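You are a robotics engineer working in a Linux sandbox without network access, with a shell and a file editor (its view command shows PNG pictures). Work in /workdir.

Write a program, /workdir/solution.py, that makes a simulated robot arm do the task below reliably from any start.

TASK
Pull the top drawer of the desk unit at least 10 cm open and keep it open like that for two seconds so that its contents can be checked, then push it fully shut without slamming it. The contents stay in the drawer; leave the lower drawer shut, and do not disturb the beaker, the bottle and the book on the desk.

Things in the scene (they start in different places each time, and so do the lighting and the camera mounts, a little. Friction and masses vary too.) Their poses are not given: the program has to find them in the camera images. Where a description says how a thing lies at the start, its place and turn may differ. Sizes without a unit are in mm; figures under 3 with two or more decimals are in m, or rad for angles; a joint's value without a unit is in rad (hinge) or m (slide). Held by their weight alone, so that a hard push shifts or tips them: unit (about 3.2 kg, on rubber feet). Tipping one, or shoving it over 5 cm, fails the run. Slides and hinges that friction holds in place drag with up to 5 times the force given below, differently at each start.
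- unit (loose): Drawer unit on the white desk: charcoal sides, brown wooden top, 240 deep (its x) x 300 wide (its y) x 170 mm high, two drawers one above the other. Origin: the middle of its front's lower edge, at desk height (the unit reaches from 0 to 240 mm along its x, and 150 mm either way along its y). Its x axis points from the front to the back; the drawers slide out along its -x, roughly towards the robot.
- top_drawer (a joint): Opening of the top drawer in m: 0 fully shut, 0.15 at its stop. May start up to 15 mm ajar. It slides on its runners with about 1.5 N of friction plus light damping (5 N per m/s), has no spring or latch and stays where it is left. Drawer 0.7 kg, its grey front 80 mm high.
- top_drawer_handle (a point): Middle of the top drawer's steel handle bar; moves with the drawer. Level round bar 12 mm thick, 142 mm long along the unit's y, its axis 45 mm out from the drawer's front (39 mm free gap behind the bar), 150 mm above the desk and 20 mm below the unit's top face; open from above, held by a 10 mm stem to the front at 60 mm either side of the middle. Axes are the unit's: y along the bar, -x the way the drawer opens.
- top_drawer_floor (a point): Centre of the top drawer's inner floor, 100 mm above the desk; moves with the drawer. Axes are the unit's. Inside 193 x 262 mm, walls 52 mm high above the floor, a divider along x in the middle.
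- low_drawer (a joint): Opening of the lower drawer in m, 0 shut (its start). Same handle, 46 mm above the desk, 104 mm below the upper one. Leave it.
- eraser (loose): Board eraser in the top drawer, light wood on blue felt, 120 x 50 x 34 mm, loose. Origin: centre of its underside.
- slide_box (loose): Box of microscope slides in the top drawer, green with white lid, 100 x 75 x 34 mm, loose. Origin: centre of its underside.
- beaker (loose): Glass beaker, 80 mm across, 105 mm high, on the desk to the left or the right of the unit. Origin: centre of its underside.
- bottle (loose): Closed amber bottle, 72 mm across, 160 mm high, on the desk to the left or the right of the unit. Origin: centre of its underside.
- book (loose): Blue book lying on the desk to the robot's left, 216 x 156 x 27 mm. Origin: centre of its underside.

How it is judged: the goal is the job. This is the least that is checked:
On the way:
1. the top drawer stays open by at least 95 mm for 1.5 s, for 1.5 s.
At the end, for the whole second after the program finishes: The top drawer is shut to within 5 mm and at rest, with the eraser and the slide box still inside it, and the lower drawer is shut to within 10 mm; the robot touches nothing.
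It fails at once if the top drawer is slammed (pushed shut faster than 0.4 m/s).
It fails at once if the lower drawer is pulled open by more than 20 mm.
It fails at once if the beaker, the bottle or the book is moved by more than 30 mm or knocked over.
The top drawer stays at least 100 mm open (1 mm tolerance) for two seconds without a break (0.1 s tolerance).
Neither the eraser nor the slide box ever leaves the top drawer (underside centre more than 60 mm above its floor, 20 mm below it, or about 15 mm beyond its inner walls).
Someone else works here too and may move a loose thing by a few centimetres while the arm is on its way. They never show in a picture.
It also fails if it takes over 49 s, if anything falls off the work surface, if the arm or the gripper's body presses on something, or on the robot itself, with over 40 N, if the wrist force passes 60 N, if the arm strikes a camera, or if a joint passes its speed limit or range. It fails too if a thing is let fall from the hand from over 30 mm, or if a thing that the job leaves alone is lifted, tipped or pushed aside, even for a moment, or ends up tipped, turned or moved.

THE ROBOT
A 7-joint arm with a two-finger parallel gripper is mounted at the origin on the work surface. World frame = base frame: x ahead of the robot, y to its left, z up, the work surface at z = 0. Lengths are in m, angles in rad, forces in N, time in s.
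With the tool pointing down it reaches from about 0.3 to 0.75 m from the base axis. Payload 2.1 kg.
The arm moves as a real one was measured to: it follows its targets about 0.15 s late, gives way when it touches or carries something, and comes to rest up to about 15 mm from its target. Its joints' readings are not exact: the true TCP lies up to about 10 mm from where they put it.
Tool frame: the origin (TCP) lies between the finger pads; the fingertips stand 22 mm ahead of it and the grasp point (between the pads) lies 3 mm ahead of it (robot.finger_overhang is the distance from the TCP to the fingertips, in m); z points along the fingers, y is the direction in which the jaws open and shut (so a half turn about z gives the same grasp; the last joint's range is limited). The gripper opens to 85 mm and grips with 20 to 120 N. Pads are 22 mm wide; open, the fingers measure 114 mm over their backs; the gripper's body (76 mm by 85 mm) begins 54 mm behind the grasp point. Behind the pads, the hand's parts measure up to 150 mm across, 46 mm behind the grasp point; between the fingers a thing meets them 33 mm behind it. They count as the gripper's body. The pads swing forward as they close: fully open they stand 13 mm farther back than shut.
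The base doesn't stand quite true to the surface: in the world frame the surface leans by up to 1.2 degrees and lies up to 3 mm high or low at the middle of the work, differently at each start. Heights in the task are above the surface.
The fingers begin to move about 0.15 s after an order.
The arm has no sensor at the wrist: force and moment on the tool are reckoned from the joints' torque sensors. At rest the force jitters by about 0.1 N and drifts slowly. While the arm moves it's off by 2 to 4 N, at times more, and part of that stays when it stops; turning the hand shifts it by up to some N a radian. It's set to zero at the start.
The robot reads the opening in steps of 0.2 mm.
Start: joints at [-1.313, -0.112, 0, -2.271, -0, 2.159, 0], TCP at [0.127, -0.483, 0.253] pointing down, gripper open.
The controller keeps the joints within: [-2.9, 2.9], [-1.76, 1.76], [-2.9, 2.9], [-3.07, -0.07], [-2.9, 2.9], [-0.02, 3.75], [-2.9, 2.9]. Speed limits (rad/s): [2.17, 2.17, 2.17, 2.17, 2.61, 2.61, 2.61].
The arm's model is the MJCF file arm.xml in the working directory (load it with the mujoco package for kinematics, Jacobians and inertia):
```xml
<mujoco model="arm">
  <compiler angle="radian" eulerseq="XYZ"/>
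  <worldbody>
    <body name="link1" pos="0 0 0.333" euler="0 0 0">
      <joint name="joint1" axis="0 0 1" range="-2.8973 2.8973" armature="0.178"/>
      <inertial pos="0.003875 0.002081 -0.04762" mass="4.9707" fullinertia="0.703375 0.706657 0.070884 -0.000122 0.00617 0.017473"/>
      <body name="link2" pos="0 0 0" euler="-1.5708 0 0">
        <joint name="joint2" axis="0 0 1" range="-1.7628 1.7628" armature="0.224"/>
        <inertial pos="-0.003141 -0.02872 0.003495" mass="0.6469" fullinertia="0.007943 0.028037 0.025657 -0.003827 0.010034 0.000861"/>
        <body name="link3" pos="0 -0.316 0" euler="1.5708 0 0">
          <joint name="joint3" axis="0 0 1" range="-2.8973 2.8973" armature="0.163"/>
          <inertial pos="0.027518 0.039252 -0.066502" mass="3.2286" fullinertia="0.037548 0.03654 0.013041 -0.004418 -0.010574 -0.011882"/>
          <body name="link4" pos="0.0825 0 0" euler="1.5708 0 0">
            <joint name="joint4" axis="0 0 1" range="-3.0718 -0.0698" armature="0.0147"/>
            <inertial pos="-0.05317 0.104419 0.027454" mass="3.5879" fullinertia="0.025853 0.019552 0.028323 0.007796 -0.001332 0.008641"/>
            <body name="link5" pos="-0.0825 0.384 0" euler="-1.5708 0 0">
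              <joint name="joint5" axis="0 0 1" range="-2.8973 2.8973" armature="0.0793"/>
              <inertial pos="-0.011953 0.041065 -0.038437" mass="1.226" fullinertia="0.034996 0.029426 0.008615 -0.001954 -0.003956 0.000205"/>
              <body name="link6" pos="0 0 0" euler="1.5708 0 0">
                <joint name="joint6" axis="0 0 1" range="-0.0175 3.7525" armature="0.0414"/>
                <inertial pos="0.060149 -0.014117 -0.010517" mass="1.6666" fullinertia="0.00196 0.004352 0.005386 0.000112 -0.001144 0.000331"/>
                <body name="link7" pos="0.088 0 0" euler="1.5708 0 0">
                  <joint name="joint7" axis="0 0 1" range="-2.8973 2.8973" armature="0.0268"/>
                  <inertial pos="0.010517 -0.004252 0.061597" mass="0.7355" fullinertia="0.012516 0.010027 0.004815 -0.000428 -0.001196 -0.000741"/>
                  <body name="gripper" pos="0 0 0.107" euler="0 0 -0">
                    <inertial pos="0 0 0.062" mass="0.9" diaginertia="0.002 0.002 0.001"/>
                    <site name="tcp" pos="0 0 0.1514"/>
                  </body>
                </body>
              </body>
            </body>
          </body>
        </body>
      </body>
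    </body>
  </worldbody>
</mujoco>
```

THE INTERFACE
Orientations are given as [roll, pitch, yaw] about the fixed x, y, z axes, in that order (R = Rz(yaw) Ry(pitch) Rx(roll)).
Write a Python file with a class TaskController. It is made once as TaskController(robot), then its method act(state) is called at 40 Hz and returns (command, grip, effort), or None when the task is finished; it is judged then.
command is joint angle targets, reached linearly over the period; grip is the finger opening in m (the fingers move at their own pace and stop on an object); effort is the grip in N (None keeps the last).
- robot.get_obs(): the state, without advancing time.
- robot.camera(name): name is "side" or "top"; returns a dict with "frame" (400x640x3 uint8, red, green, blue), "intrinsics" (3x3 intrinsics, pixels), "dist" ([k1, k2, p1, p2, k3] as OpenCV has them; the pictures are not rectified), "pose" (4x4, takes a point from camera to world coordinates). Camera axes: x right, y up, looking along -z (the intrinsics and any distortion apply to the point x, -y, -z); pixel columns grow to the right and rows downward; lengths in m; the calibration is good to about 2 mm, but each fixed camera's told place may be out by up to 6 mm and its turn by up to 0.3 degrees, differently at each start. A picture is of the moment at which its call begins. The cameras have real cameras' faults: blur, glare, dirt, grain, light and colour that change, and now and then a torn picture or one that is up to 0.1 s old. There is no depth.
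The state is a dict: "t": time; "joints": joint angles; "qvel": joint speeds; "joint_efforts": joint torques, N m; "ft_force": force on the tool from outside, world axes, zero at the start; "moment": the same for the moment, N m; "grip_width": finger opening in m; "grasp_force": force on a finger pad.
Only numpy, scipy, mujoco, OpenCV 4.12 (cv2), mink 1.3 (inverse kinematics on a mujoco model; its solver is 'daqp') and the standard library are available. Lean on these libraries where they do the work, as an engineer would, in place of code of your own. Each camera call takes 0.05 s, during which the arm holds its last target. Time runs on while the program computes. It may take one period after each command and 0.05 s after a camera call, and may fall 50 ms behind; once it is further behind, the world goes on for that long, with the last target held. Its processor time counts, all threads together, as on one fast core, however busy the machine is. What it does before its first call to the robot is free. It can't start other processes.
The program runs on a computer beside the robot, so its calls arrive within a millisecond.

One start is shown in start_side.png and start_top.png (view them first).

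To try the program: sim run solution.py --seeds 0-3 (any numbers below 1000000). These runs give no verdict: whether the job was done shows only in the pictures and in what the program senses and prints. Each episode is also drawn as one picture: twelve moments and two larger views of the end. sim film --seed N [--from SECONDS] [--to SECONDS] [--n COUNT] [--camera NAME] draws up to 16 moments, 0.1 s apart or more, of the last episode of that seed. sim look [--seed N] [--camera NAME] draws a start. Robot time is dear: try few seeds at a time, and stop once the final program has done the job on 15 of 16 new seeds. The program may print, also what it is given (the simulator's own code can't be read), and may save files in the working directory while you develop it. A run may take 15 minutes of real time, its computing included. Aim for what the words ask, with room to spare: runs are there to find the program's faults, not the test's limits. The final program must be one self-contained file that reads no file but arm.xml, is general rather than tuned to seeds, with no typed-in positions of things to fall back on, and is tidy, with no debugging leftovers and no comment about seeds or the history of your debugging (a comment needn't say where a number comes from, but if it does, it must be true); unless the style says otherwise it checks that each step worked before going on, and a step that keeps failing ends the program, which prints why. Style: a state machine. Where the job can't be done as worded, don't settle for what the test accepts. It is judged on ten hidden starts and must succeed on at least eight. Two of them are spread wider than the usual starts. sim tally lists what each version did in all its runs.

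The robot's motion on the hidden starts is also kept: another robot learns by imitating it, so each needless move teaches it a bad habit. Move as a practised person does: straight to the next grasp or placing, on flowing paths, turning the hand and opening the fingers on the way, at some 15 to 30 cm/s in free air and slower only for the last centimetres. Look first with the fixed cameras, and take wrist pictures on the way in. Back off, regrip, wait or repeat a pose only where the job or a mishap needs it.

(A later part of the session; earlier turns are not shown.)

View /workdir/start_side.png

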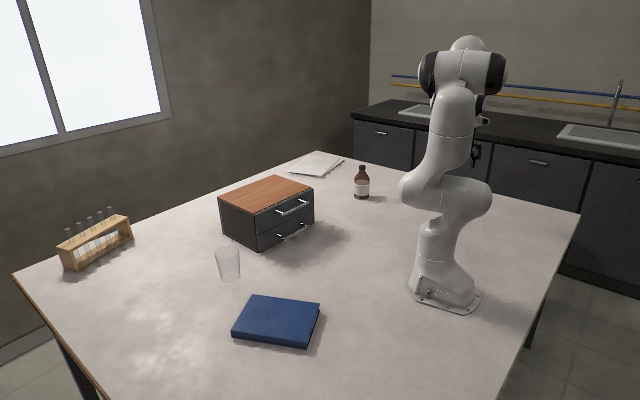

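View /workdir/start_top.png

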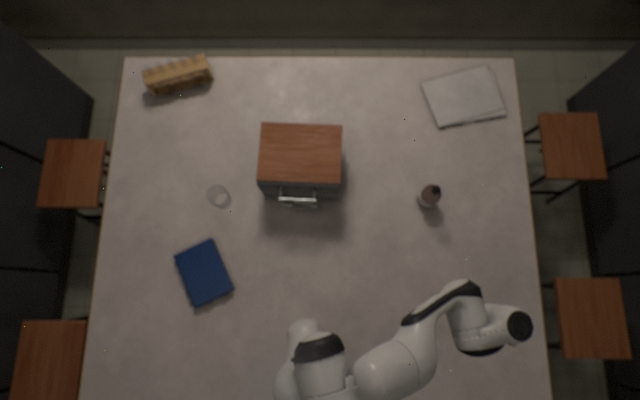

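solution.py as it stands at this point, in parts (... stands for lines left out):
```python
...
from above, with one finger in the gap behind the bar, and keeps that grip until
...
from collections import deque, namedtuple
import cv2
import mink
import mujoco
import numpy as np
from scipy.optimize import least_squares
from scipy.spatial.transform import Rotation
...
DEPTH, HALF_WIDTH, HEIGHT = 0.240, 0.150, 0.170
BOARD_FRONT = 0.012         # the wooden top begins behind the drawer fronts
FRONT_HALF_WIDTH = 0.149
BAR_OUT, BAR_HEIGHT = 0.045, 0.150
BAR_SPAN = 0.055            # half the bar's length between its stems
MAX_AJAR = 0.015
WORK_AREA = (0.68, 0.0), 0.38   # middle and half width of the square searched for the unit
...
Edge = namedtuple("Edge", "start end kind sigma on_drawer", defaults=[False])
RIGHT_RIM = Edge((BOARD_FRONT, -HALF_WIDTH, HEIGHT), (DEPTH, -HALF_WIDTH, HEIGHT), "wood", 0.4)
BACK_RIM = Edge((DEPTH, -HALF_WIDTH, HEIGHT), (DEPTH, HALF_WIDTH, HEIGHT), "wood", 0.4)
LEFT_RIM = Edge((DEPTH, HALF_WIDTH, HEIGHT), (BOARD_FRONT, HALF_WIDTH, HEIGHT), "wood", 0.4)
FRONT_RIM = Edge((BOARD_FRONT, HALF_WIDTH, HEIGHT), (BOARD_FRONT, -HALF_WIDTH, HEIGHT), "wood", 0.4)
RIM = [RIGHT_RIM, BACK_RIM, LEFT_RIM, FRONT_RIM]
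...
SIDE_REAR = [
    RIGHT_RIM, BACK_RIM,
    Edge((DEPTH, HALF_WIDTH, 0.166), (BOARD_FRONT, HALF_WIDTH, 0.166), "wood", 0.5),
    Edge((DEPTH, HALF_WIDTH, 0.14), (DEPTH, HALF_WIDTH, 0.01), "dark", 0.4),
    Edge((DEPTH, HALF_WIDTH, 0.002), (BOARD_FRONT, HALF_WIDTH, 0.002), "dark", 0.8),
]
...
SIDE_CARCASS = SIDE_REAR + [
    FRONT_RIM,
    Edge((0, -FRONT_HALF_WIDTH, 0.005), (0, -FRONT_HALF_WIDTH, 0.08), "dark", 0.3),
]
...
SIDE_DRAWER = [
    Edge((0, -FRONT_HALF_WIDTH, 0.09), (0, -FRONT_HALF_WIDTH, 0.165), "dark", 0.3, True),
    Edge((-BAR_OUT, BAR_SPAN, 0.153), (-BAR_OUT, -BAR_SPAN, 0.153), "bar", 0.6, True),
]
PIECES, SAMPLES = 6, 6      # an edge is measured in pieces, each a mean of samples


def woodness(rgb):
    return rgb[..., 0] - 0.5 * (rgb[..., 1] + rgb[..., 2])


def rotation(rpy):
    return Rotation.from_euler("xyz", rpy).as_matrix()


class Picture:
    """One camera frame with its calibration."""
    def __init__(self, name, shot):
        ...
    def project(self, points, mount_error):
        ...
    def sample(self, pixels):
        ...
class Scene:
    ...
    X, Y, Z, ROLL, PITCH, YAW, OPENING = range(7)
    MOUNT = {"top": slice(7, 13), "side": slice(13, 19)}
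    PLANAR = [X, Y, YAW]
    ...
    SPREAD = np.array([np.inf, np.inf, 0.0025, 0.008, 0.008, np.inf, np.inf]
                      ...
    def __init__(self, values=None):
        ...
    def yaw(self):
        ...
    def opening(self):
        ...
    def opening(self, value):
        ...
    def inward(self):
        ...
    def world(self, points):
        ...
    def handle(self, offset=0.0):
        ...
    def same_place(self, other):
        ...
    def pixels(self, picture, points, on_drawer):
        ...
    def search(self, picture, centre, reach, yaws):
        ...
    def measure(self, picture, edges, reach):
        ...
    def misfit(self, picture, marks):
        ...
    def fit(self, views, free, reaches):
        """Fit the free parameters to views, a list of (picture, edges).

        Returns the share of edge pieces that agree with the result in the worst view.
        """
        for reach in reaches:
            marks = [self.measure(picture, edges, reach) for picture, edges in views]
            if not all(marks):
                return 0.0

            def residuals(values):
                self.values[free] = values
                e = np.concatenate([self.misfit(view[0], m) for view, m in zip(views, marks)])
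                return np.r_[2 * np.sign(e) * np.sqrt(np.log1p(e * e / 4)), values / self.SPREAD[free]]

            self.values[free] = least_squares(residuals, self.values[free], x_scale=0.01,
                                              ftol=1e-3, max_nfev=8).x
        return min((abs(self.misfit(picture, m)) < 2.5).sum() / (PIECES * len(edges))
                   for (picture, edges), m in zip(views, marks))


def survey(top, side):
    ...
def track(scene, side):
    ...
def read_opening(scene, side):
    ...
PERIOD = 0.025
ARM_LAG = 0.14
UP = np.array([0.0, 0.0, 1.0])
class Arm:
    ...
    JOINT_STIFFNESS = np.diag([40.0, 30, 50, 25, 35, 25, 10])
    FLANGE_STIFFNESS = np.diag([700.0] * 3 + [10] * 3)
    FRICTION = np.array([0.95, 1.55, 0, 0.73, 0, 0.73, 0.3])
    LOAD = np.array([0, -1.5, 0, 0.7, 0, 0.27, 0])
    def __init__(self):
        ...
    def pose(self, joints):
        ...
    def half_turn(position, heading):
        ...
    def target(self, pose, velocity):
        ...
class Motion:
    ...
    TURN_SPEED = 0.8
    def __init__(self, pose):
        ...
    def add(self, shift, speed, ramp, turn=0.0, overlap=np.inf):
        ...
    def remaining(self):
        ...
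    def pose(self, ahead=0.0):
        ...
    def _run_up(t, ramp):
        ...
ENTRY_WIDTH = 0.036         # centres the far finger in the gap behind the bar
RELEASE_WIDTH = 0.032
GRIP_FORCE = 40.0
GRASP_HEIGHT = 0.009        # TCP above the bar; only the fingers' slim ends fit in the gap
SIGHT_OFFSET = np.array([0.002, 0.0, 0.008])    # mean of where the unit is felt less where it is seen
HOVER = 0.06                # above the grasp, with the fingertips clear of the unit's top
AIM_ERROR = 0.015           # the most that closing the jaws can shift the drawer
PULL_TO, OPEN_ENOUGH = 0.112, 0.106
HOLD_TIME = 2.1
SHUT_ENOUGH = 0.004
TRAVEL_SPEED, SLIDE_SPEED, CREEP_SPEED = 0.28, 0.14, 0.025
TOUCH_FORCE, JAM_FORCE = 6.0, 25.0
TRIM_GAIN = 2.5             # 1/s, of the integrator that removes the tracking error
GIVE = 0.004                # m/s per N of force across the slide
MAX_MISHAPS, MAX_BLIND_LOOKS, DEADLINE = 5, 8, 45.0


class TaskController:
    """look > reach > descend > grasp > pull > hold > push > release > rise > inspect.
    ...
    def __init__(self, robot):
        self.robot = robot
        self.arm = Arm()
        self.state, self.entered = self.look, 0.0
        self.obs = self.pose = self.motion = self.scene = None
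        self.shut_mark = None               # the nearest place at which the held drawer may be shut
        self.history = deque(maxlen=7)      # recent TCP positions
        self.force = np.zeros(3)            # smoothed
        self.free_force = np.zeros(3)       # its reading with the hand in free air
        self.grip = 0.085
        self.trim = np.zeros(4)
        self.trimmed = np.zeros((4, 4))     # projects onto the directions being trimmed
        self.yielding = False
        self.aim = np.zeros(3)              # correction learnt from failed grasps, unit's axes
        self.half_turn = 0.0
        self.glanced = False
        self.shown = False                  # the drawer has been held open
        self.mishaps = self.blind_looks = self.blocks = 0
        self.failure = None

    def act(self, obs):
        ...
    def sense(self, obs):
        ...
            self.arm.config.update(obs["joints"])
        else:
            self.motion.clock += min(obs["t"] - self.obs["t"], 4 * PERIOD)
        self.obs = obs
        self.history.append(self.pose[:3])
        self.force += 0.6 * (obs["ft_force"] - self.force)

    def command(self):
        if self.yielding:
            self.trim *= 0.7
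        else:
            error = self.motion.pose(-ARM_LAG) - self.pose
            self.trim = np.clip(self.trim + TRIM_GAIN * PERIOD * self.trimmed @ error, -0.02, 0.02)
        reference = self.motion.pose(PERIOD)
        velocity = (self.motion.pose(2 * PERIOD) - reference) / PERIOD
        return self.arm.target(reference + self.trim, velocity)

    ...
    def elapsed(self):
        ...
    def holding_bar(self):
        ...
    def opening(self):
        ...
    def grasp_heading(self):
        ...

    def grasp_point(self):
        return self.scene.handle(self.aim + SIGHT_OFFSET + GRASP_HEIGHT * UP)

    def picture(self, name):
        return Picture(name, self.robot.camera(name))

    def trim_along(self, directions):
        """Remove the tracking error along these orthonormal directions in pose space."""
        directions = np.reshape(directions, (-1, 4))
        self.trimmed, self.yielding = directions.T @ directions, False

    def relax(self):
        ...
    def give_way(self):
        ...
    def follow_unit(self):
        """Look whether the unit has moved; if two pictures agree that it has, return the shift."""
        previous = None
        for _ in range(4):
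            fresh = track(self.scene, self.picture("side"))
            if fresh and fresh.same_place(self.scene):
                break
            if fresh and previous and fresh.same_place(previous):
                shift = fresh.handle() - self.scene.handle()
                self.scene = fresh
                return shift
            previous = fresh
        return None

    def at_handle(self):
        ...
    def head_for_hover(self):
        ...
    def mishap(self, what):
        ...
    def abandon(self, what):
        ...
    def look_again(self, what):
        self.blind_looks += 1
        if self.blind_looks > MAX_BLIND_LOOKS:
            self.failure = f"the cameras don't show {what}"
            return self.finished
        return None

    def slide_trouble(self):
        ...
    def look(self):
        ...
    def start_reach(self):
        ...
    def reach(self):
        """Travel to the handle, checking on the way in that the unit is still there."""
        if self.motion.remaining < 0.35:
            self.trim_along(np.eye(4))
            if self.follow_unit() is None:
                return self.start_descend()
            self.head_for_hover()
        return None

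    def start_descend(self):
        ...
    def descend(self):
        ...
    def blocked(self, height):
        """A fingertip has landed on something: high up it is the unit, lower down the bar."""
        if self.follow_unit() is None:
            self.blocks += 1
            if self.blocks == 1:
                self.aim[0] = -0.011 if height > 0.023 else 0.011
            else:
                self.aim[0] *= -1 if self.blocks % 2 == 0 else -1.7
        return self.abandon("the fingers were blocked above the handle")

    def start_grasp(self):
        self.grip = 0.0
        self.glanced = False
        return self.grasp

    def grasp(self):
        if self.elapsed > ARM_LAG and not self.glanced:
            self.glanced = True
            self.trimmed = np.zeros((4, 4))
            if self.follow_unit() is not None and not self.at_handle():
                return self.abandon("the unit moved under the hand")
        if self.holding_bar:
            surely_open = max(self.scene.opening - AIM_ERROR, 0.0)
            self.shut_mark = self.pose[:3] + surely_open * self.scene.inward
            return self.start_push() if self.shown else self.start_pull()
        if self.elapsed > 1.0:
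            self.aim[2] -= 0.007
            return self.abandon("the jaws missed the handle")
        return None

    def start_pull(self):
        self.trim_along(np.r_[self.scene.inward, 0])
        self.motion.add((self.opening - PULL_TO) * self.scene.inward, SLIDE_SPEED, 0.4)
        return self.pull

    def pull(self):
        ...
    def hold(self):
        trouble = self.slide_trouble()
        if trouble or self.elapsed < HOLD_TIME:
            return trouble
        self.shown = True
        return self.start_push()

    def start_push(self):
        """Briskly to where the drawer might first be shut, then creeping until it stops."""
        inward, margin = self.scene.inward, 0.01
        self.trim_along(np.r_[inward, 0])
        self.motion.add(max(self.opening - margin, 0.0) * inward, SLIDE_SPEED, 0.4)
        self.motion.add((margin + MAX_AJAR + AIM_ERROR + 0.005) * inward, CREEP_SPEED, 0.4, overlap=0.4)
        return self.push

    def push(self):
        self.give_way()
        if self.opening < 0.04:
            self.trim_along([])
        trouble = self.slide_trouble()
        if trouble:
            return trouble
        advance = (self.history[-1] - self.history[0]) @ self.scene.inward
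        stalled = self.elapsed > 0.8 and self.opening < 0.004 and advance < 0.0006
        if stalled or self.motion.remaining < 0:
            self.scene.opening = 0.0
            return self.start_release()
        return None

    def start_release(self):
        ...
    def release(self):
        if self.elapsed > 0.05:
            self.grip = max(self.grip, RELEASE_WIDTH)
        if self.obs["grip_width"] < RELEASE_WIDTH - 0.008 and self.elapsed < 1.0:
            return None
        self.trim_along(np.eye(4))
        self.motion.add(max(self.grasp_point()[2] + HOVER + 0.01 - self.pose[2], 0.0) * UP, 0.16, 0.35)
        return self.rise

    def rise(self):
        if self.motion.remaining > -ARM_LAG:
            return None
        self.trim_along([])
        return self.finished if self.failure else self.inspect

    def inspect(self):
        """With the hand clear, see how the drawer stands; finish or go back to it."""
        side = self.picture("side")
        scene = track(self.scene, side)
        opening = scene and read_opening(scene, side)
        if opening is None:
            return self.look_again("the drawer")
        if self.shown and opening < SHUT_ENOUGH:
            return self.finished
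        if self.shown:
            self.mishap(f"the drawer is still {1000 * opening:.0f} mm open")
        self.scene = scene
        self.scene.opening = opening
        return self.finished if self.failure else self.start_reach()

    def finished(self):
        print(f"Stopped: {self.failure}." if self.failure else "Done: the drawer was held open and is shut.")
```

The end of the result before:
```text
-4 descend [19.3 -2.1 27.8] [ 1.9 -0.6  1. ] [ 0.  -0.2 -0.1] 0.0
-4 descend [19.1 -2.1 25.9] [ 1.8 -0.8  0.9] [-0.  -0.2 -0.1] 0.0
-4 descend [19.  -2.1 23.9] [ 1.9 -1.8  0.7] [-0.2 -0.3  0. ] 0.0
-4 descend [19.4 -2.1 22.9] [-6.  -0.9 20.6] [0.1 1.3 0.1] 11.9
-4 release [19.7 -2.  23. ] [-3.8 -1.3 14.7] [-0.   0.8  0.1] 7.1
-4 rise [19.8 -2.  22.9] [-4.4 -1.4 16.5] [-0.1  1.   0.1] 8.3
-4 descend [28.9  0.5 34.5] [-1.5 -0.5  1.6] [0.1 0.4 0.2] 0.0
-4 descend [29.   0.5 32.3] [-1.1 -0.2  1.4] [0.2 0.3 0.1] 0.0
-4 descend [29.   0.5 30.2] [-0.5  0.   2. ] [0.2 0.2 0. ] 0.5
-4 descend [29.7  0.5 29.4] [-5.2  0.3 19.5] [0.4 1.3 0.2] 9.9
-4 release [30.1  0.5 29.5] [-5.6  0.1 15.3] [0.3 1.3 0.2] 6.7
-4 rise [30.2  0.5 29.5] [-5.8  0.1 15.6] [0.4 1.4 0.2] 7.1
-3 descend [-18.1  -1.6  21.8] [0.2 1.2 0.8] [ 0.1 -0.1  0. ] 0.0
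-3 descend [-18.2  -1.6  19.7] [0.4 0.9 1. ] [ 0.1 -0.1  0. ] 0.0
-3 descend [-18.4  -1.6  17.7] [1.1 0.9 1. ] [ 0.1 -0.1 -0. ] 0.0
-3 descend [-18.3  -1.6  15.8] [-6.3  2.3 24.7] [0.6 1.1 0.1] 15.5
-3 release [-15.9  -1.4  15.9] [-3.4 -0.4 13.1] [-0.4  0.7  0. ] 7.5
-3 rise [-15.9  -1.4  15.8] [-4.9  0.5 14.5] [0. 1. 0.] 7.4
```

```bash
cd /workdir; python - <<'E'
s=open('solution.py').read()
def rep(a,b,n=1):
    global s
    assert s.count(a)==n,a
    s=s.replace(a,b)
def between(a,b,new):
    global s
    i=s.index(a);j=s.index(b,i);s=s[:i]+new+s[j:]
rep('height > 0.023','height > 0.0195')
rep('PULL_TO, OPEN_ENOUGH = 0.112, 0.106','PULL_TO, OPEN_ENOUGH = 0.116, 0.106')
rep('TRIM_GAIN = 2.5             # 1/s, of the integrator that removes the tracking error','FREE_GAIN, SLIDE_GAIN = 2.5, 1.2    # 1/s, of the integrator that trims the tracking error')
rep('''        self.trimmed = np.zeros((4, 4))     # projects onto the directions being trimmed
''','''        self.trim_gain = np.zeros((4, 4))
''')
rep('TRIM_GAIN * PERIOD * self.trimmed @ error','PERIOD * self.trim_gain @ error')
between('    def trim_along','    def relax','''    def trim_freely(self):
        self.trim_gain, self.yielding = FREE_GAIN * np.eye(4), False

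    def trim_along_slide(self):
        slide = np.r_[self.scene.inward, 0]
        self.trim_gain, self.yielding = SLIDE_GAIN * np.outer(slide, slide), False

    def freeze_trim(self):
        self.trim_gain = np.zeros((4, 4))

''')
rep('self.trim_along(np.eye(4))','self.trim_freely()',2)
rep('self.trim_along(np.r_[self.scene.inward, 0])','self.trim_along_slide()')
rep('self.trim_along(np.r_[inward, 0])','self.trim_along_slide()\n        self.sliding = False')
rep('self.trim_along([])','self.freeze_trim()',2)
rep('            self.trimmed = np.zeros((4, 4))\n','            self.freeze_trim()\n')
rep('margin = self.scene.inward, 0.01','margin = self.scene.inward, 0.012')
rep('''        stalled = self.elapsed > 0.8 and self.opening < 0.004 and advance < 0.0006
''','''        strain = (self.motion.pose() + self.trim - self.pose)[:3] @ self.scene.inward
        self.sliding = self.sliding or advance > 0.0015
        # A drawer that hasn't yet moved may only be sticking, so it is pushed harder.
        stalled = self.opening < 0.004 and advance < 0.0006 and (self.sliding or strain > 0.02)
''')
rep('''        self.glanced = False
        self.shown''','''        self.glanced = self.sliding = False
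        self.shown''')
open('solution.py','w').write(s)
E
mk(){ { cat solution.py; printf '\n_T0=TaskController\nclass TaskController(_T0):\n'; cat; cat dev/wrap.py; } > dev/$1.py; }
mk f_early <<'E'
    def push(s):
        if not hasattr(s,'x') and s.opening<.004:
            s.x=1; s.scene.opening=0.; return s.start_release()
        return super().push()
E
# turn the unit further than usual by hand, go home, then do the whole job afresh
mk f_wide <<'E'
    def start_pull(s):
        if hasattr(s,'x'): return super().start_pull()
        s.x=1; s.gen=s.script(); return s.run
    def run(s): return next(s.gen, s.look)
    def look(s):
        if not hasattr(s,'home'): s.home=s.pose.copy()
        n=super().look(); print('seen',s.scene and (s.scene.handle().round(3),round(s.scene.yaw*57.3,1),round(s.scene.opening*1e3,1))); return n
    def script(s):
        d=np.sign(s.scene.yaw)*.33; R=rotation((0,0,s.scene.yaw)); s.trim_freely()
        s.motion.add(R@(.165*(1-np.cos(d))+.004,-.165*np.sin(d),0),.03,.4,turn=d)
        while s.motion.remaining>-.6: yield
        s.relax(); s.grip=.032
        for _ in range(20): yield
        s.trim_freely(); s.motion.add(UP*(s.home[2]-s.pose[2]),.15,.3); s.motion.add((s.home[:3]-s.pose[:3])*(1,1,0),.3,.6,turn=s.home[3]-s.pose[3],overlap=.1)
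        while s.motion.remaining>-.3: yield
        s.relax()
E
sim run dev/f_early.py --seeds 1 | grep -v drawn;  sim run dev/f_wide.py --seeds 0-1; python dev/plot.py -3 -2; python dev/sum.py -3
```

View /workdir/pics/p.png

```text
seed 1: ran (16.95 s)
  peaks (forces smoothed over 0.04 s; joint_speed as a share of its limit): {'wrist_N': 8.04, 'joint_speed': 0.31}
  printed:
    10.6 s: the drawer is still 11 mm open
    Done: the drawer was held open and is shut.
    end t=15.60 [593.  30. 145.]
1 run
seed 0: ran (24.82 s)
  peaks (forces smoothed over 0.04 s; joint_speed as a share of its limit): {'wrist_N': 10.76, 'joint_speed': 0.41}
  printed:
    seen (array([0.595, 0.039, 0.147]), np.float64(-19.8), np.float64(4.0))
    seen (array([0.624, 0.084, 0.147]), np.float64(-30.4), np.float64(2.9))
    Done: the drawer was held open and is shut.
    end t=23.48 [627.  82. 147.]
seed 1: ran (24.4 s)
  peaks (forces smoothed over 0.04 s; joint_speed as a share of its limit): {'wrist_N': 8.19, 'joint_speed': 0.33}
  printed:
    seen (array([0.585, 0.028, 0.145]), np.float64(18.3), np.float64(8.7))
    seen (array([ 0.614, -0.014,  0.146]), np.float64(29.7), np.float64(7.3))
    Done: the drawer was held open and is shut.
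    end t=23.05 [621. -11. 146.]
seed 0 drawn, picture: /workdir/pics/film_68_0.png
seed 1 drawn, picture: /workdir/pics/film_68_1.png
2 run
-3 h [584.8  28.3 145. ] yaw 18 ajar 8.7 | entry dx -1.6..2.6 z 6.9| xerr 5.3 | open 132 for 3.1s | Fpush -7.7 Fdesc 1.7 | end open -0.9 unit shift [ 1.7 -1.1  0.2] moved [0. 0. 0.] cpu 22 T 15.6
```

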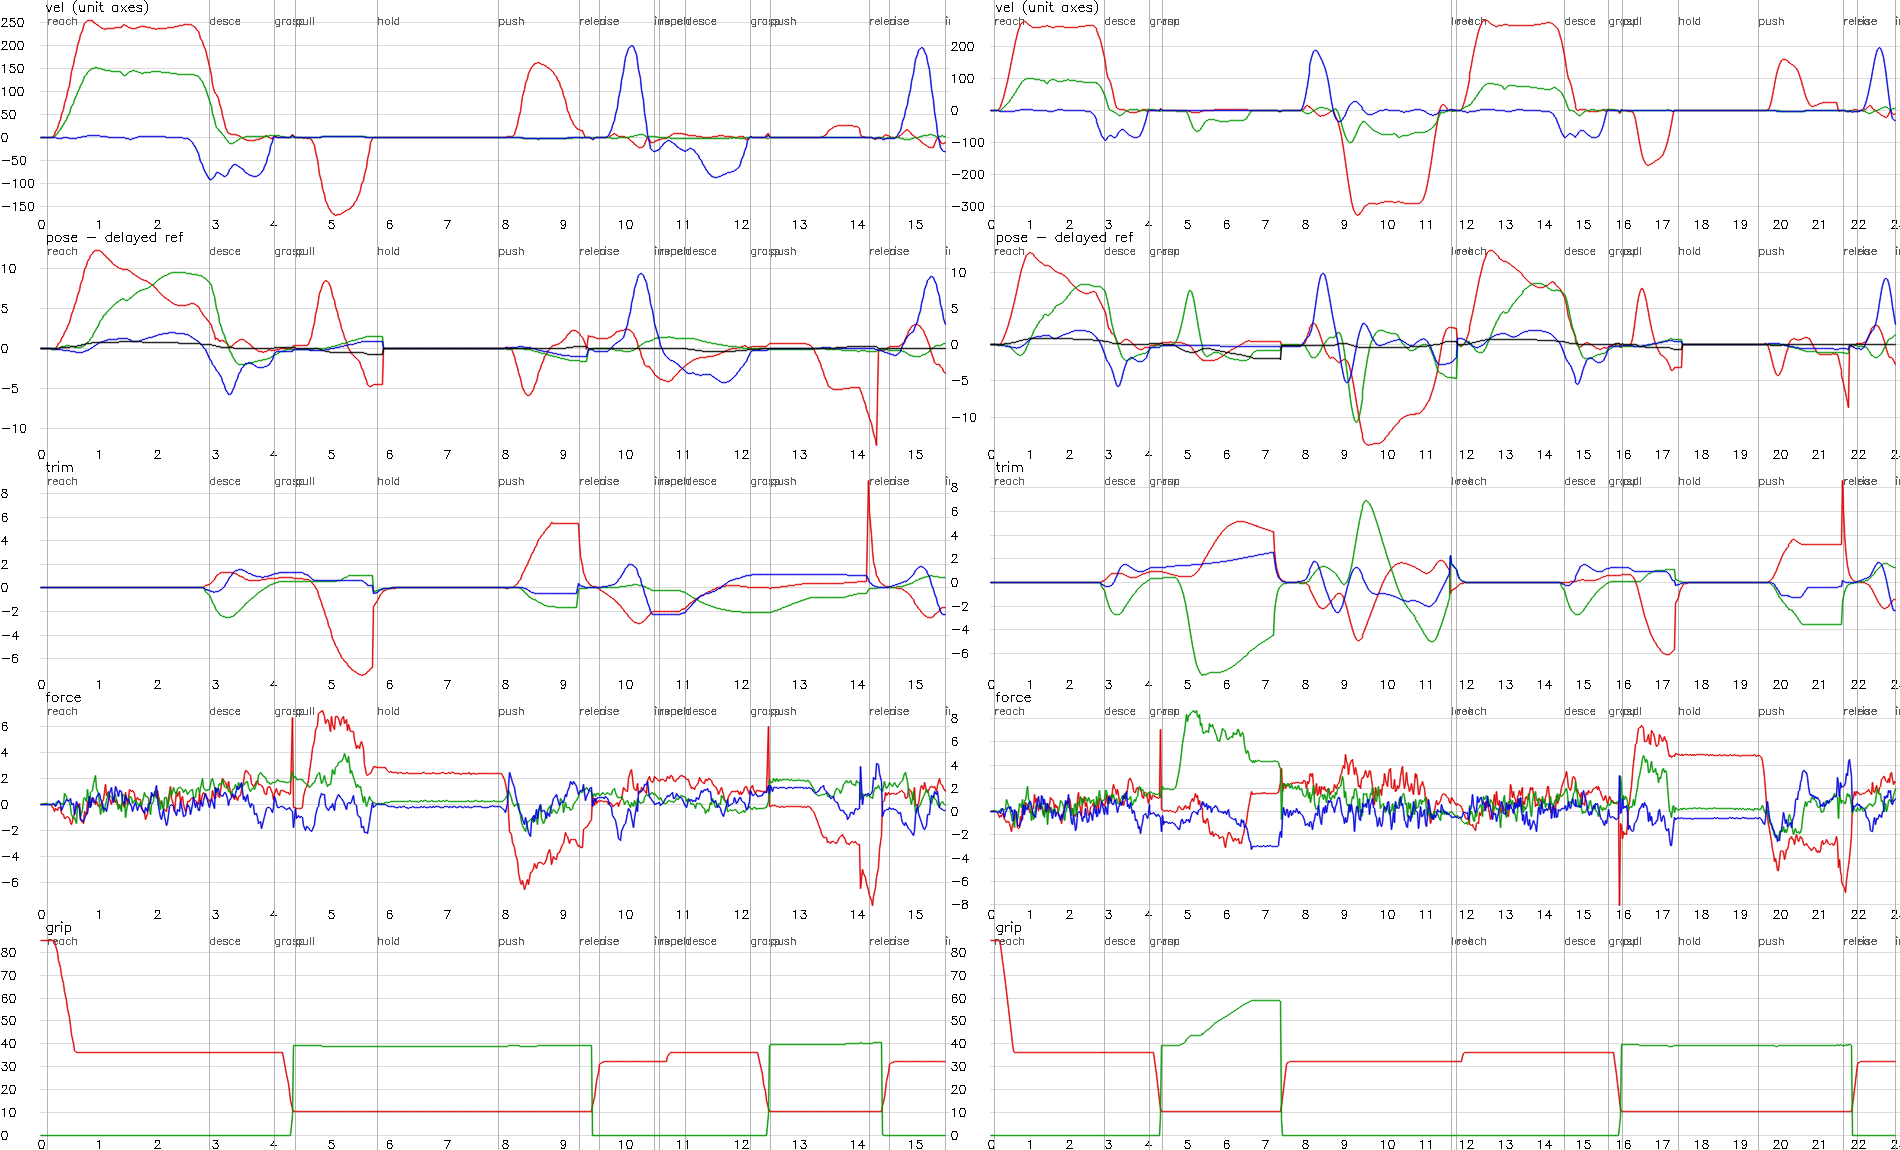

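```bash
cd /workdir; python - <<'E'
s=open('solution.py').read()
def rep(a,b,n=1):
    global s
    assert s.count(a)==n,a
    s=s.replace(a,b)
rep('''            return None
        self.trim_freely()
        self.motion.add(max(''','''            return None
        self.motion.add(max(''')
rep('''            return None
        self.freeze_trim()
        return self.finished if''','''            return None
        return self.finished if''')
rep('''        self.shown = False                  # the drawer has been held open''','''        self.shown = None                   # the opening at which the drawer has been held''')
rep('self.shown = True','self.shown = self.opening')
rep('''        if self.shown and opening < SHUT_ENOUGH:
''','''        self.scene = scene
        self.scene.opening = opening
        if self.shown and opening < SHUT_ENOUGH:
''')
rep('''        self.scene = scene
        self.scene.opening = opening
        return self.finished if''','''        return self.finished if''')
rep('''        print(f"Stopped: {self.failure}." if self.failure else "Done: the drawer was held open and is shut.")
''','''        if self.failure:
            print(f"Stopped: {self.failure}.")
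        else:
            print(f"Done: the drawer was held at least {1000 * self.shown:.0f} mm open; "
                  f"the camera now reads {1000 * self.scene.opening:.1f} mm.")
''')
rep('''def rotation(rpy):''','''def rotation(rpy):''')
rep('''def woodness(rgb):
''','''def woodness(rgb):
    """How much redder than grey a colour is."""
''')
rep('''        """Fit the free parameters to views, a list of (picture, edges).
''','''        """Fit the free parameters to views, a list of (picture, edges), once for each reach.
''')
rep('''            def residuals(values):
''','''            def residuals(values):
                """Edge misfits under a Cauchy loss, then the priors."""
''')
rep('''    def command(self):
''','''    def command(self):
        """Joint targets for the reference pose plus a trim that makes up for steady errors."""
''')
rep('''        if self.follow_unit() is None:
            self.blocks += 1
''','''        if self.follow_unit() is None:
            # Aim away from what was hit; after that, try either side, ever wider.
            self.blocks += 1
''')
open('solution.py','w').write(s)
E
cat solution.py; awk 'length>110' solution.py
```

```text
"""Open the top drawer of the desk unit, hold it open, and shut it gently.

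The unit is found by fitting its edges to both cameras. The hand grips the handle
from above, with one finger in the gap behind the bar, and keeps that grip until
the drawer is shut again. Units are m, rad, N and s.
"""
from collections import deque, namedtuple

import cv2
import mink
import mujoco
import numpy as np
from scipy.optimize import least_squares
from scipy.spatial.transform import Rotation

cv2.setNumThreads(1)

# ---------------------------------------------------------------- the unit
# Points are in the unit's frame.
DEPTH, HALF_WIDTH, HEIGHT = 0.240, 0.150, 0.170
BOARD_FRONT = 0.012         # the wooden top begins behind the drawer fronts
FRONT_HALF_WIDTH = 0.149
BAR_OUT, BAR_HEIGHT = 0.045, 0.150
BAR_SPAN = 0.055            # half the bar's length between its stems
MAX_AJAR = 0.015
WORK_AREA = (0.68, 0.0), 0.38   # middle and half width of the square searched for the unit

# A straight feature of the unit. kind: "wood" is the rim of the wooden top,
# "dark" the outline against the desk, "bar" the bright handle. In the picture the
# unit lies to the left of start -> end. sigma is in pixels.
Edge = namedtuple("Edge", "start end kind sigma on_drawer", defaults=[False])
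RIGHT_RIM = Edge((BOARD_FRONT, -HALF_WIDTH, HEIGHT), (DEPTH, -HALF_WIDTH, HEIGHT), "wood", 0.4)
BACK_RIM = Edge((DEPTH, -HALF_WIDTH, HEIGHT), (DEPTH, HALF_WIDTH, HEIGHT), "wood", 0.4)
LEFT_RIM = Edge((DEPTH, HALF_WIDTH, HEIGHT), (BOARD_FRONT, HALF_WIDTH, HEIGHT), "wood", 0.4)
FRONT_RIM = Edge((BOARD_FRONT, HALF_WIDTH, HEIGHT), (BOARD_FRONT, -HALF_WIDTH, HEIGHT), "wood", 0.4)
RIM = [RIGHT_RIM, BACK_RIM, LEFT_RIM, FRONT_RIM]

# What the side camera sees: edges that an open drawer leaves alone, ...
SIDE_REAR = [
    RIGHT_RIM, BACK_RIM,
    Edge((DEPTH, HALF_WIDTH, 0.166), (BOARD_FRONT, HALF_WIDTH, 0.166), "wood", 0.5),
    Edge((DEPTH, HALF_WIDTH, 0.14), (DEPTH, HALF_WIDTH, 0.01), "dark", 0.4),
    Edge((DEPTH, HALF_WIDTH, 0.002), (BOARD_FRONT, HALF_WIDTH, 0.002), "dark", 0.8),
]
# ... those and the ones that it hides or confuses, ...
SIDE_CARCASS = SIDE_REAR + [
    FRONT_RIM,
    Edge((0, -FRONT_HALF_WIDTH, 0.005), (0, -FRONT_HALF_WIDTH, 0.08), "dark", 0.3),
]
# ... and the top drawer's own. The bar is brightest a little above its axis.
SIDE_DRAWER = [
    Edge((0, -FRONT_HALF_WIDTH, 0.09), (0, -FRONT_HALF_WIDTH, 0.165), "dark", 0.3, True),
    Edge((-BAR_OUT, BAR_SPAN, 0.153), (-BAR_OUT, -BAR_SPAN, 0.153), "bar", 0.6, True),
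]
PIECES, SAMPLES = 6, 6      # an edge is measured in pieces, each a mean of samples


def woodness(rgb):
    """How much redder than grey a colour is."""
    return rgb[..., 0] - 0.5 * (rgb[..., 1] + rgb[..., 2])


def rotation(rpy):
    return Rotation.from_euler("xyz", rpy).as_matrix()


class Picture:
    """One camera frame with its calibration."""

    def __init__(self, name, shot):
        self.name = name
        self.frame = shot["frame"].astype(np.float32)
        self.K, self.dist, self.pose = shot["intrinsics"], shot["dist"], shot["pose"]

    def project(self, points, mount_error):
        """Pixels of world points, the camera being off by (shift, turn)."""
        R = self.pose[:3, :3] @ cv2.Rodrigues(mount_error[3:])[0]
        local = (points.reshape(-1, 3) - self.pose[:3, 3] - mount_error[:3]) @ R * (1, -1, -1)
        x, y = local[:, 0] / local[:, 2], local[:, 1] / local[:, 2]
        k1, k2, p1, p2, k3 = self.dist
        r2 = x * x + y * y
        radial = 1 + r2 * (k1 + r2 * (k2 + r2 * k3))
        u = x * radial + 2 * p1 * x * y + p2 * (r2 + 2 * x * x)
        v = y * radial + 2 * p2 * x * y + p1 * (r2 + 2 * y * y)
        pixels = np.stack([u, v], -1) * np.diag(self.K)[:2] + self.K[:2, 2]
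        return pixels.reshape(points.shape[:-1] + (2,))

    def sample(self, pixels):
        return cv2.remap(self.frame, pixels.astype(np.float32), None, cv2.INTER_LINEAR,
                         borderMode=cv2.BORDER_REPLICATE)


class Scene:
    """The unit's pose, the top drawer's opening and the cameras' mount errors."""

    X, Y, Z, ROLL, PITCH, YAW, OPENING = range(7)
    MOUNT = {"top": slice(7, 13), "side": slice(13, 19)}
    PLANAR = [X, Y, YAW]
    # Expected spread about zero of each parameter.
    SPREAD = np.array([np.inf, np.inf, 0.0025, 0.008, 0.008, np.inf, np.inf]
                      + 2 * ([0.003] * 3 + [0.0025] * 3))

    def __init__(self, values=None):
        self.values = np.zeros(19) if values is None else values.copy()

    @property
    def yaw(self):
        return self.values[self.YAW]

    @property
    def opening(self):
        return self.values[self.OPENING]

    @opening.setter
    def opening(self, value):
        self.values[self.OPENING] = value

    @property
    def inward(self):
        """The direction in which the drawer shuts."""
        return rotation(self.values[3:6])[:, 0]

    def world(self, points):
        return points @ rotation(self.values[3:6]).T + self.values[:3]

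    def handle(self, offset=0.0):
        return self.world(np.array([-BAR_OUT - self.opening, 0, BAR_HEIGHT]) + offset)

    def same_place(self, other):
        shift = self.values[self.PLANAR] - other.values[self.PLANAR]
        return np.hypot(*shift[:2]) < 0.005 and abs(shift[2]) < 0.03

    def pixels(self, picture, points, on_drawer):
        points = points - np.multiply.outer(on_drawer * self.opening, (1, 0, 0))
        return picture.project(self.world(points), self.values[self.MOUNT[picture.name]])

    def search(self, picture, centre, reach, yaws):
        """Place the unit where the picture best shows its wooden top."""
        cell, band = 0.006, 0.018
        half = int(0.22 / cell)
        steps = cell * np.arange(-half - int(reach / cell), half + int(reach / cell) + 1)
        x, y = np.meshgrid(centre[0] + steps, centre[1] + steps)
        plane = np.stack([x, y, np.full_like(x, HEIGHT + self.values[self.Z])], -1)
        wood = woodness(picture.sample(picture.project(plane, self.values[self.MOUNT[picture.name]])))
        dx, dy = np.meshgrid(*2 * [cell * np.arange(-half, half + 1)])
        best = -np.inf
        for yaw in yaws:
            c, s = np.cos(yaw), np.sin(yaw)
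            outside = np.maximum(abs(c * dx + s * dy) - (DEPTH - BOARD_FRONT) / 2,
                                 abs(c * dy - s * dx) - HALF_WIDTH)
            kernel = -np.clip(outside / cell, -1, 1) * (abs(outside) < band)
            kernel -= (kernel != 0) * kernel[kernel != 0].mean()
            _, score, _, (col, row) = cv2.minMaxLoc(
                cv2.matchTemplate(wood, kernel.astype(np.float32), cv2.TM_CCORR))
            if score > best:
                best = score
                middle = plane[row + half, col + half, :2]
                self.values[self.PLANAR] = *(middle - (DEPTH + BOARD_FRONT) / 2 * np.array([c, s])), yaw

    def measure(self, picture, edges, reach):
        """Find each piece of each edge within reach pixels of where it should be.

        Returns model points, on-drawer flags, found pixels, normals and sigmas.
        """
        along = np.linspace(0.06, 0.94, PIECES * SAMPLES)[:, None]
        across = np.arange(-reach - 2, reach + 2.01, 0.25)
        rows = []
        for edge in edges:
            points = np.array(edge.start) + along * np.subtract(edge.end, edge.start)
            pixels = self.pixels(picture, points, edge.on_drawer)
            du, dv = pixels[-1] - pixels[0]
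            normal = np.array([-dv, du]) / np.hypot(du, dv)
            colour = picture.sample(pixels[:, None] + across[:, None] * normal)
            colour = colour.reshape(PIECES, SAMPLES, -1, 3).mean(1)
            grey = colour.mean(-1)
            if edge.kind == "bar":
                response = grey[:, 8:-8] - np.maximum(grey[:, :-16], grey[:, 16:])
            else:
                falling = woodness(colour) if edge.kind == "wood" else -grey
                response = falling[:, 4:-12] - falling[:, 12:-4]
            offsets = across[8:-8]
            for piece, strength in enumerate(response):
                peak = strength.argmax()
                if strength[peak] < 3 or peak in (0, len(offsets) - 1):
                    continue
                weight = np.maximum(strength - 0.7 * strength[peak], 0) * (abs(offsets - offsets[peak]) < 1.5)
                part = slice(piece * SAMPLES, (piece + 1) * SAMPLES)
                found = pixels[part].mean(0) + normal * np.average(offsets, weights=weight)
                rows.append((points[part].mean(0), edge.on_drawer, found, normal, edge.sigma))
        return [np.array(column) for column in zip(*rows)]

    def misfit(self, picture, marks):
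        points, on_drawer, found, normals, sigmas = marks
        return ((self.pixels(picture, points, on_drawer) - found) * normals).sum(1) / sigmas

    def fit(self, views, free, reaches):
        """Fit the free parameters to views, a list of (picture, edges), once for each reach.

        Returns the share of edge pieces that agree with the result in the worst view.
        """
        for reach in reaches:
            marks = [self.measure(picture, edges, reach) for picture, edges in views]
            if not all(marks):
                return 0.0

            def residuals(values):
                """Edge misfits under a Cauchy loss, then the priors."""
                self.values[free] = values
                e = np.concatenate([self.misfit(view[0], m) for view, m in zip(views, marks)])
                return np.r_[2 * np.sign(e) * np.sqrt(np.log1p(e * e / 4)), values / self.SPREAD[free]]

            self.values[free] = least_squares(residuals, self.values[free], x_scale=0.01,
                                              ftol=1e-3, max_nfev=8).x
        return min((abs(self.misfit(picture, m)) < 2.5).sum() / (PIECES * len(edges))
                   for (picture, edges), m in zip(views, marks))


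def survey(top, side):
    """The scene from one picture of each camera, or None if they don't agree on a unit."""
    scene = Scene()
    scene.search(top, *WORK_AREA, np.radians(np.arange(-48, 49, 4)))
    scene.opening = MAX_AJAR / 2
    scene.fit([(top, RIM)], Scene.PLANAR, (4,))
    scene.fit([(side, SIDE_CARCASS)], Scene.MOUNT["side"], (6,))
    agreement = scene.fit([(top, RIM), (side, SIDE_CARCASS + SIDE_DRAWER)], slice(None), (3.5, 2))
    scene.opening = np.clip(scene.opening, 0, MAX_AJAR)
    plausible = (abs(scene.values / Scene.SPREAD) < 8).all()
    return scene if agreement > 0.6 and plausible else None


def track(scene, side):
    """The scene with the unit placed anew by a side picture, or None if it isn't seen."""
    fresh = Scene(scene.values)
    middle = scene.world(np.array([DEPTH / 2, 0, HEIGHT]))
    fresh.search(side, middle, 0.09, scene.yaw + np.radians(np.arange(-21, 22, 3)))
    edges = SIDE_CARCASS if scene.opening < 0.03 else SIDE_REAR
    agreement = fresh.fit([(side, edges)], Scene.PLANAR, (4, 2))
    return fresh if agreement > 0.55 else None


def read_opening(scene, side):
    """The top drawer's opening, sought near the scene's value; None if it isn't seen."""
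    fresh = Scene(scene.values)
    agreement = fresh.fit([(side, SIDE_DRAWER)], [Scene.OPENING], (4, 2))
    return fresh.opening if agreement > 0.45 else None


# ---------------------------------------------------------------- the arm
PERIOD = 0.025
ARM_LAG = 0.14
UP = np.array([0.0, 0.0, 1.0])


class Arm:
    """Joint targets for poses (x, y, z, heading of the jaws' travel), tool pointing down."""

    # The arm acts as springs at its joints and flange that work against joint friction
    # and a steady load (N m; estimated from its recorded motion).
    JOINT_STIFFNESS = np.diag([40.0, 30, 50, 25, 35, 25, 10])
    FLANGE_STIFFNESS = np.diag([700.0] * 3 + [10] * 3)
    FRICTION = np.array([0.95, 1.55, 0, 0.73, 0, 0.73, 0.3])
    LOAD = np.array([0, -1.5, 0, 0.7, 0, 0.27, 0])

    def __init__(self):
        self.model = mujoco.MjModel.from_xml_path("arm.xml")
        self.data = mujoco.MjData(self.model)
        self.config = mink.Configuration(self.model)
        self.tool = mink.FrameTask("tcp", "site", position_cost=1.0, orientation_cost=0.5)
        self.elbow = mink.PostureTask(self.model, cost=[0, 0, 0.05, 0, 0, 0, 0])
        self.elbow.set_target(np.zeros(7))
        self.limits = [mink.ConfigurationLimit(self.model, min_distance_from_limits=0.04)]
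        self.torque = np.zeros(7)

    def pose(self, joints):
        self.data.qpos[:] = joints
        mujoco.mj_kinematics(self.model, self.data)
        tcp = self.data.site("tcp")
        return np.r_[tcp.xpos, np.arctan2(-tcp.xmat[1], tcp.xmat[4]) % (2 * np.pi) - np.pi / 2]

    @staticmethod
    def half_turn(position, heading):
        """Pi if the last joint would near its limit in this pose, else 0; the grasp is the same."""
        last_joint = np.arctan2(position[1], position[0]) - heading + np.pi / 2
        return np.pi if last_joint > 2.65 else 0.0

    def target(self, pose, velocity):
        """Joint angles of the pose, led by as much as it takes to overcome friction."""
        c, s = np.cos(pose[3]), np.sin(pose[3])
        turn = mink.SO3.from_matrix(np.array([[s, -c, 0], [-c, -s, 0], [0, 0, -1]]))
        self.tool.set_target(mink.SE3.from_rotation_and_translation(turn, pose[:3]))
        for _ in range(2):
            step = mink.solve_ik(self.config, [self.tool, self.elbow], 1.0, "daqp",
                                 damping=1e-5, limits=self.limits)
            self.config.integrate_inplace(step, 1.0)

        J = np.zeros((6, 7))
        mujoco.mj_jacBody(self.model, self.config.data, J[:3], J[3:], self.model.body("gripper").id)
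        rates = np.linalg.lstsq(np.delete(J, 2, axis=1), np.r_[velocity[:3], 0, 0, velocity[3]])[0]
        wanted = self.LOAD + self.FRICTION * np.tanh(np.insert(rates, 2, 0) / 0.02)
        self.torque += 0.5 * (wanted - self.torque)
        lead = np.linalg.solve(self.JOINT_STIFFNESS + J.T @ self.FLANGE_STIFFNESS @ J, self.torque)
        return np.clip(self.config.q + lead, *(self.model.jnt_range + (0.02, -0.02)).T)


class Motion:
    """A reference pose made of smooth strokes that may overlap, so that corners flow."""

    TURN_SPEED = 0.8

    def __init__(self, pose):
        self.origin, self.goal = pose.copy(), pose.copy()
        self.strokes = []
        self.clock = self.end = 0.0

    def add(self, shift, speed, ramp, turn=0.0, overlap=np.inf):
        """Append a stroke, starting at most overlap seconds before the others end."""
        start = max(self.clock, self.end - overlap)
        cruise = max(ramp, np.linalg.norm(shift) / speed, abs(turn) / self.TURN_SPEED)
        self.strokes.append((np.r_[shift, turn], start, cruise, ramp))
        self.goal += np.r_[shift, turn]
        self.end = max(self.end, start + cruise + ramp)

    @property
    def remaining(self):
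        """Time until the reference comes to rest; negative once it has."""
        return self.end - self.clock

    def pose(self, ahead=0.0):
        pose = self.origin.copy()
        for shift, start, cruise, ramp in self.strokes:
            t = self.clock + ahead - start
            pose += shift * (self._run_up(t, ramp) - self._run_up(t - cruise, ramp)) / cruise
        return pose

    @staticmethod
    def _run_up(t, ramp):
        """Way covered at a speed that rises from 0 to 1 along a half cosine."""
        if t >= ramp:
            return t - ramp / 2
        t = max(t, 0.0)
        return t / 2 - ramp / (2 * np.pi) * np.sin(np.pi * t / ramp)


# ---------------------------------------------------------------- the task
ENTRY_WIDTH = 0.036         # centres the far finger in the gap behind the bar
RELEASE_WIDTH = 0.032
GRIP_FORCE = 40.0
GRASP_HEIGHT = 0.009        # TCP above the bar; only the fingers' slim ends fit in the gap
SIGHT_OFFSET = np.array([0.002, 0.0, 0.008])    # mean of where the unit is felt less where it is seen
HOVER = 0.06                # above the grasp, with the fingertips clear of the unit's top
AIM_ERROR = 0.015           # the most that closing the jaws can shift the drawer
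PULL_TO, OPEN_ENOUGH = 0.116, 0.106
HOLD_TIME = 2.1
SHUT_ENOUGH = 0.004
TRAVEL_SPEED, SLIDE_SPEED, CREEP_SPEED = 0.28, 0.14, 0.025
TOUCH_FORCE, JAM_FORCE = 6.0, 25.0
FREE_GAIN, SLIDE_GAIN = 2.5, 1.2    # 1/s, of the integrator that trims the tracking error
GIVE = 0.004                # m/s per N of force across the slide
MAX_MISHAPS, MAX_BLIND_LOOKS, DEADLINE = 5, 8, 45.0


class TaskController:
    """look > reach > descend > grasp > pull > hold > push > release > rise > inspect.

    A state is a method that runs once a period and returns the next state when it
    is over; its start_ method sets it going. A mishap lets go, rises and inspects,
    and the job goes on from there.
    """

    def __init__(self, robot):
        self.robot = robot
        self.arm = Arm()
        self.state, self.entered = self.look, 0.0
        self.obs = self.pose = self.motion = self.scene = None
        self.shut_mark = None               # the nearest place at which the held drawer may be shut
        self.history = deque(maxlen=7)      # recent TCP positions
        self.force = np.zeros(3)            # smoothed
        self.free_force = np.zeros(3)       # its reading with the hand in free air
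        self.grip = 0.085
        self.trim = np.zeros(4)
        self.trim_gain = np.zeros((4, 4))
        self.yielding = False
        self.aim = np.zeros(3)              # correction learnt from failed grasps, unit's axes
        self.half_turn = 0.0
        self.glanced = self.sliding = False
        self.shown = None                   # the opening at which the drawer has been held
        self.mishaps = self.blind_looks = self.blocks = 0
        self.failure = None

    def act(self, obs):
        self.sense(obs)
        if obs["t"] > DEADLINE and not self.failure:
            self.failure = "out of time"
            following = self.start_release()
        else:
            following = self.state()
        if following:
            self.state, self.entered = following, obs["t"]
        if self.state == self.finished:
            return self.finished()
        return self.command(), self.grip, GRIP_FORCE

    def sense(self, obs):
        self.pose = self.arm.pose(obs["joints"])
        if self.obs is None:
            self.motion = Motion(self.pose)
            self.arm.config.update(obs["joints"])
        else:
            self.motion.clock += min(obs["t"] - self.obs["t"], 4 * PERIOD)
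        self.obs = obs
        self.history.append(self.pose[:3])
        self.force += 0.6 * (obs["ft_force"] - self.force)

    def command(self):
        """Joint targets for the reference pose plus a trim that makes up for steady errors."""
        if self.yielding:
            self.trim *= 0.7
        else:
            error = self.motion.pose(-ARM_LAG) - self.pose
            self.trim = np.clip(self.trim + PERIOD * self.trim_gain @ error, -0.02, 0.02)
        reference = self.motion.pose(PERIOD)
        velocity = (self.motion.pose(2 * PERIOD) - reference) / PERIOD
        return self.arm.target(reference + self.trim, velocity)

    # ------------------------------------------------------------ helpers
    @property
    def elapsed(self):
        return self.obs["t"] - self.entered

    @property
    def holding_bar(self):
        return 0.008 < self.obs["grip_width"] < 0.015 and self.obs["grasp_force"] > GRIP_FORCE / 3

    @property
    def opening(self):
        """The least the drawer can be open while the hand holds it."""
        return (self.shut_mark - self.pose[:3]) @ self.scene.inward

    @property
    def grasp_heading(self):
        return self.scene.yaw + self.half_turn

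    def grasp_point(self):
        return self.scene.handle(self.aim + SIGHT_OFFSET + GRASP_HEIGHT * UP)

    def picture(self, name):
        return Picture(name, self.robot.camera(name))

    def trim_freely(self):
        self.trim_gain, self.yielding = FREE_GAIN * np.eye(4), False

    def trim_along_slide(self):
        slide = np.r_[self.scene.inward, 0]
        self.trim_gain, self.yielding = SLIDE_GAIN * np.outer(slide, slide), False

    def freeze_trim(self):
        self.trim_gain = np.zeros((4, 4))

    def relax(self):
        """Stop where the hand is and let the load on it fade."""
        self.trim += self.motion.pose() - self.pose
        self.motion, self.yielding = Motion(self.pose), True

    def give_way(self):
        """Let the runners guide the hand: yield to forces across the slide."""
        load = self.force - self.free_force
        load -= (load @ self.scene.inward) * self.scene.inward
        self.trim[:3] += GIVE * PERIOD * (load - np.clip(load, -1.5, 1.5))

    def follow_unit(self):
        """Look whether the unit has moved; if two pictures agree that it has, return the shift."""
        previous = None
        for _ in range(4):
            fresh = track(self.scene, self.picture("side"))
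            if fresh and fresh.same_place(self.scene):
                break
            if fresh and previous and fresh.same_place(previous):
                shift = fresh.handle() - self.scene.handle()
                self.scene = fresh
                return shift
            previous = fresh
        return None

    def at_handle(self):
        along, across, _ = (self.pose[:3] - self.grasp_point()) @ rotation((0, 0, self.scene.yaw))
        return abs(along) < 0.012 and abs(across) < 0.035 and abs(self.pose[3] - self.grasp_heading) < 0.07

    def head_for_hover(self):
        """Add the strokes that end above the handle, coming down only at the end."""
        way = self.grasp_point() + HOVER * UP - self.motion.goal[:3]
        ramp = 0.7 if np.linalg.norm(way) > 0.1 else 0.35
        self.motion.add(way * (1, 1, 0), TRAVEL_SPEED, ramp, turn=self.grasp_heading - self.motion.goal[3])
        if abs(way[2]) > 0.002:
            self.motion.add(way * UP, 0.1, 0.4, overlap=0.8)

    def mishap(self, what):
        self.mishaps += 1
        print(f"{self.obs['t']:.1f} s: {what}")
        if self.mishaps > MAX_MISHAPS:
            self.failure = f"too many mishaps, the last: {what}"

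    def abandon(self, what):
        self.mishap(what)
        return self.start_release()

    def look_again(self, what):
        self.blind_looks += 1
        if self.blind_looks > MAX_BLIND_LOOKS:
            self.failure = f"the cameras don't show {what}"
            return self.finished
        return None

    def slide_trouble(self):
        """The state to go on with if the hand lost the drawer or jammed it, else None."""
        if not self.holding_bar:
            self.aim[2] -= 0.004
            what = "the handle slipped out"
        elif np.linalg.norm(self.force) > JAM_FORCE:
            what = "the drawer jammed"
        else:
            return None
        self.scene.opening = max(self.opening + MAX_AJAR / 2, 0.0)
        return self.abandon(what)

    # ------------------------------------------------------------ states
    def look(self):
        self.scene = survey(self.picture("top"), self.picture("side"))
        if self.scene is None:
            return self.look_again("the drawer unit")
        self.half_turn = self.arm.half_turn(self.scene.handle((-PULL_TO, 0, 0)), self.scene.yaw)
        return self.start_reach()

    def start_reach(self):
        self.head_for_hover()
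        self.grip = ENTRY_WIDTH
        self.blind_looks = 0
        return self.reach

    def reach(self):
        """Travel to the handle, checking on the way in that the unit is still there."""
        if self.motion.remaining < 0.35:
            self.trim_freely()
            if self.follow_unit() is None:
                return self.start_descend()
            self.head_for_hover()
        return None

    def start_descend(self):
        self.motion.add(-HOVER * UP, 0.08, 0.35)
        self.free_force = self.force.copy()
        return self.descend

    def descend(self):
        """Lower the fingers to either side of the bar."""
        height = (self.pose[:3] - self.grasp_point())[2]
        if height > HOVER - 0.015:
            self.free_force += 0.2 * (self.force - self.free_force)
        if self.force[2] - self.free_force[2] > TOUCH_FORCE:
            if height > 0.006:
                return self.blocked(height)
            # This low, it is the finger's shoulder on the drawer's front: deep enough.
            self.relax()
            return self.start_grasp()
        if self.motion.remaining < -0.05:
            return self.start_grasp()
        return None

    def blocked(self, height):
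        """A fingertip has landed on something: high up it is the unit, lower down the bar."""
        if self.follow_unit() is None:
            # Aim away from what was hit; after that, try either side, ever wider.
            self.blocks += 1
            if self.blocks == 1:
                self.aim[0] = -0.011 if height > 0.0195 else 0.011
            else:
                self.aim[0] *= -1 if self.blocks % 2 == 0 else -1.7
        return self.abandon("the fingers were blocked above the handle")

    def start_grasp(self):
        self.grip = 0.0
        self.glanced = False
        return self.grasp

    def grasp(self):
        if self.elapsed > ARM_LAG and not self.glanced:
            self.glanced = True
            self.freeze_trim()
            if self.follow_unit() is not None and not self.at_handle():
                return self.abandon("the unit moved under the hand")
        if self.holding_bar:
            surely_open = max(self.scene.opening - AIM_ERROR, 0.0)
            self.shut_mark = self.pose[:3] + surely_open * self.scene.inward
            return self.start_push() if self.shown else self.start_pull()
        if self.elapsed > 1.0:
            self.aim[2] -= 0.007
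            return self.abandon("the jaws missed the handle")
        return None

    def start_pull(self):
        self.trim_along_slide()
        self.motion.add((self.opening - PULL_TO) * self.scene.inward, SLIDE_SPEED, 0.4)
        return self.pull

    def pull(self):
        self.give_way()
        trouble = self.slide_trouble()
        if trouble or self.motion.remaining > -ARM_LAG:
            return trouble
        self.relax()
        self.scene.opening = self.opening
        shift = self.follow_unit()
        if shift is not None:
            self.shut_mark = self.shut_mark + shift
        if self.opening >= OPEN_ENOUGH:
            return self.hold
        self.mishap("the drawer isn't far enough open")
        return self.start_release() if self.failure else self.start_pull()

    def hold(self):
        trouble = self.slide_trouble()
        if trouble or self.elapsed < HOLD_TIME:
            return trouble
        self.shown = self.opening
        return self.start_push()

    def start_push(self):
        """Briskly to where the drawer might first be shut, then creeping until it stops."""
        inward, margin = self.scene.inward, 0.012
        self.trim_along_slide()
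        self.sliding = False
        self.motion.add(max(self.opening - margin, 0.0) * inward, SLIDE_SPEED, 0.4)
        self.motion.add((margin + MAX_AJAR + AIM_ERROR + 0.005) * inward, CREEP_SPEED, 0.4, overlap=0.4)
        return self.push

    def push(self):
        self.give_way()
        if self.opening < 0.04:
            self.freeze_trim()
        trouble = self.slide_trouble()
        if trouble:
            return trouble
        advance = (self.history[-1] - self.history[0]) @ self.scene.inward
        strain = (self.motion.pose() + self.trim - self.pose)[:3] @ self.scene.inward
        self.sliding = self.sliding or advance > 0.0015
        # A drawer that hasn't yet moved may only be sticking, so it is pushed harder.
        stalled = self.opening < 0.004 and advance < 0.0006 and (self.sliding or strain > 0.02)
        if stalled or self.motion.remaining < 0:
            self.scene.opening = 0.0
            return self.start_release()
        return None

    def start_release(self):
        self.relax()
        return self.release

    def release(self):
        if self.elapsed > 0.05:
            self.grip = max(self.grip, RELEASE_WIDTH)
        if self.obs["grip_width"] < RELEASE_WIDTH - 0.008 and self.elapsed < 1.0:
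            return None
        self.motion.add(max(self.grasp_point()[2] + HOVER + 0.01 - self.pose[2], 0.0) * UP, 0.16, 0.35)
        return self.rise

    def rise(self):
        if self.motion.remaining > -ARM_LAG:
            return None
        return self.finished if self.failure else self.inspect

    def inspect(self):
        """With the hand clear, see how the drawer stands; finish or go back to it."""
        side = self.picture("side")
        scene = track(self.scene, side)
        opening = scene and read_opening(scene, side)
        if opening is None:
            return self.look_again("the drawer")
        self.scene = scene
        self.scene.opening = opening
        if self.shown and opening < SHUT_ENOUGH:
            return self.finished
        if self.shown:
            self.mishap(f"the drawer is still {1000 * opening:.0f} mm open")
        return self.finished if self.failure else self.start_reach()

    def finished(self):
        if self.failure:
            print(f"Stopped: {self.failure}.")
        else:
            print(f"Done: the drawer was held at least {1000 * self.shown:.0f} mm open; "
                  f"the camera now reads {1000 * self.scene.opening:.1f} mm.")
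```

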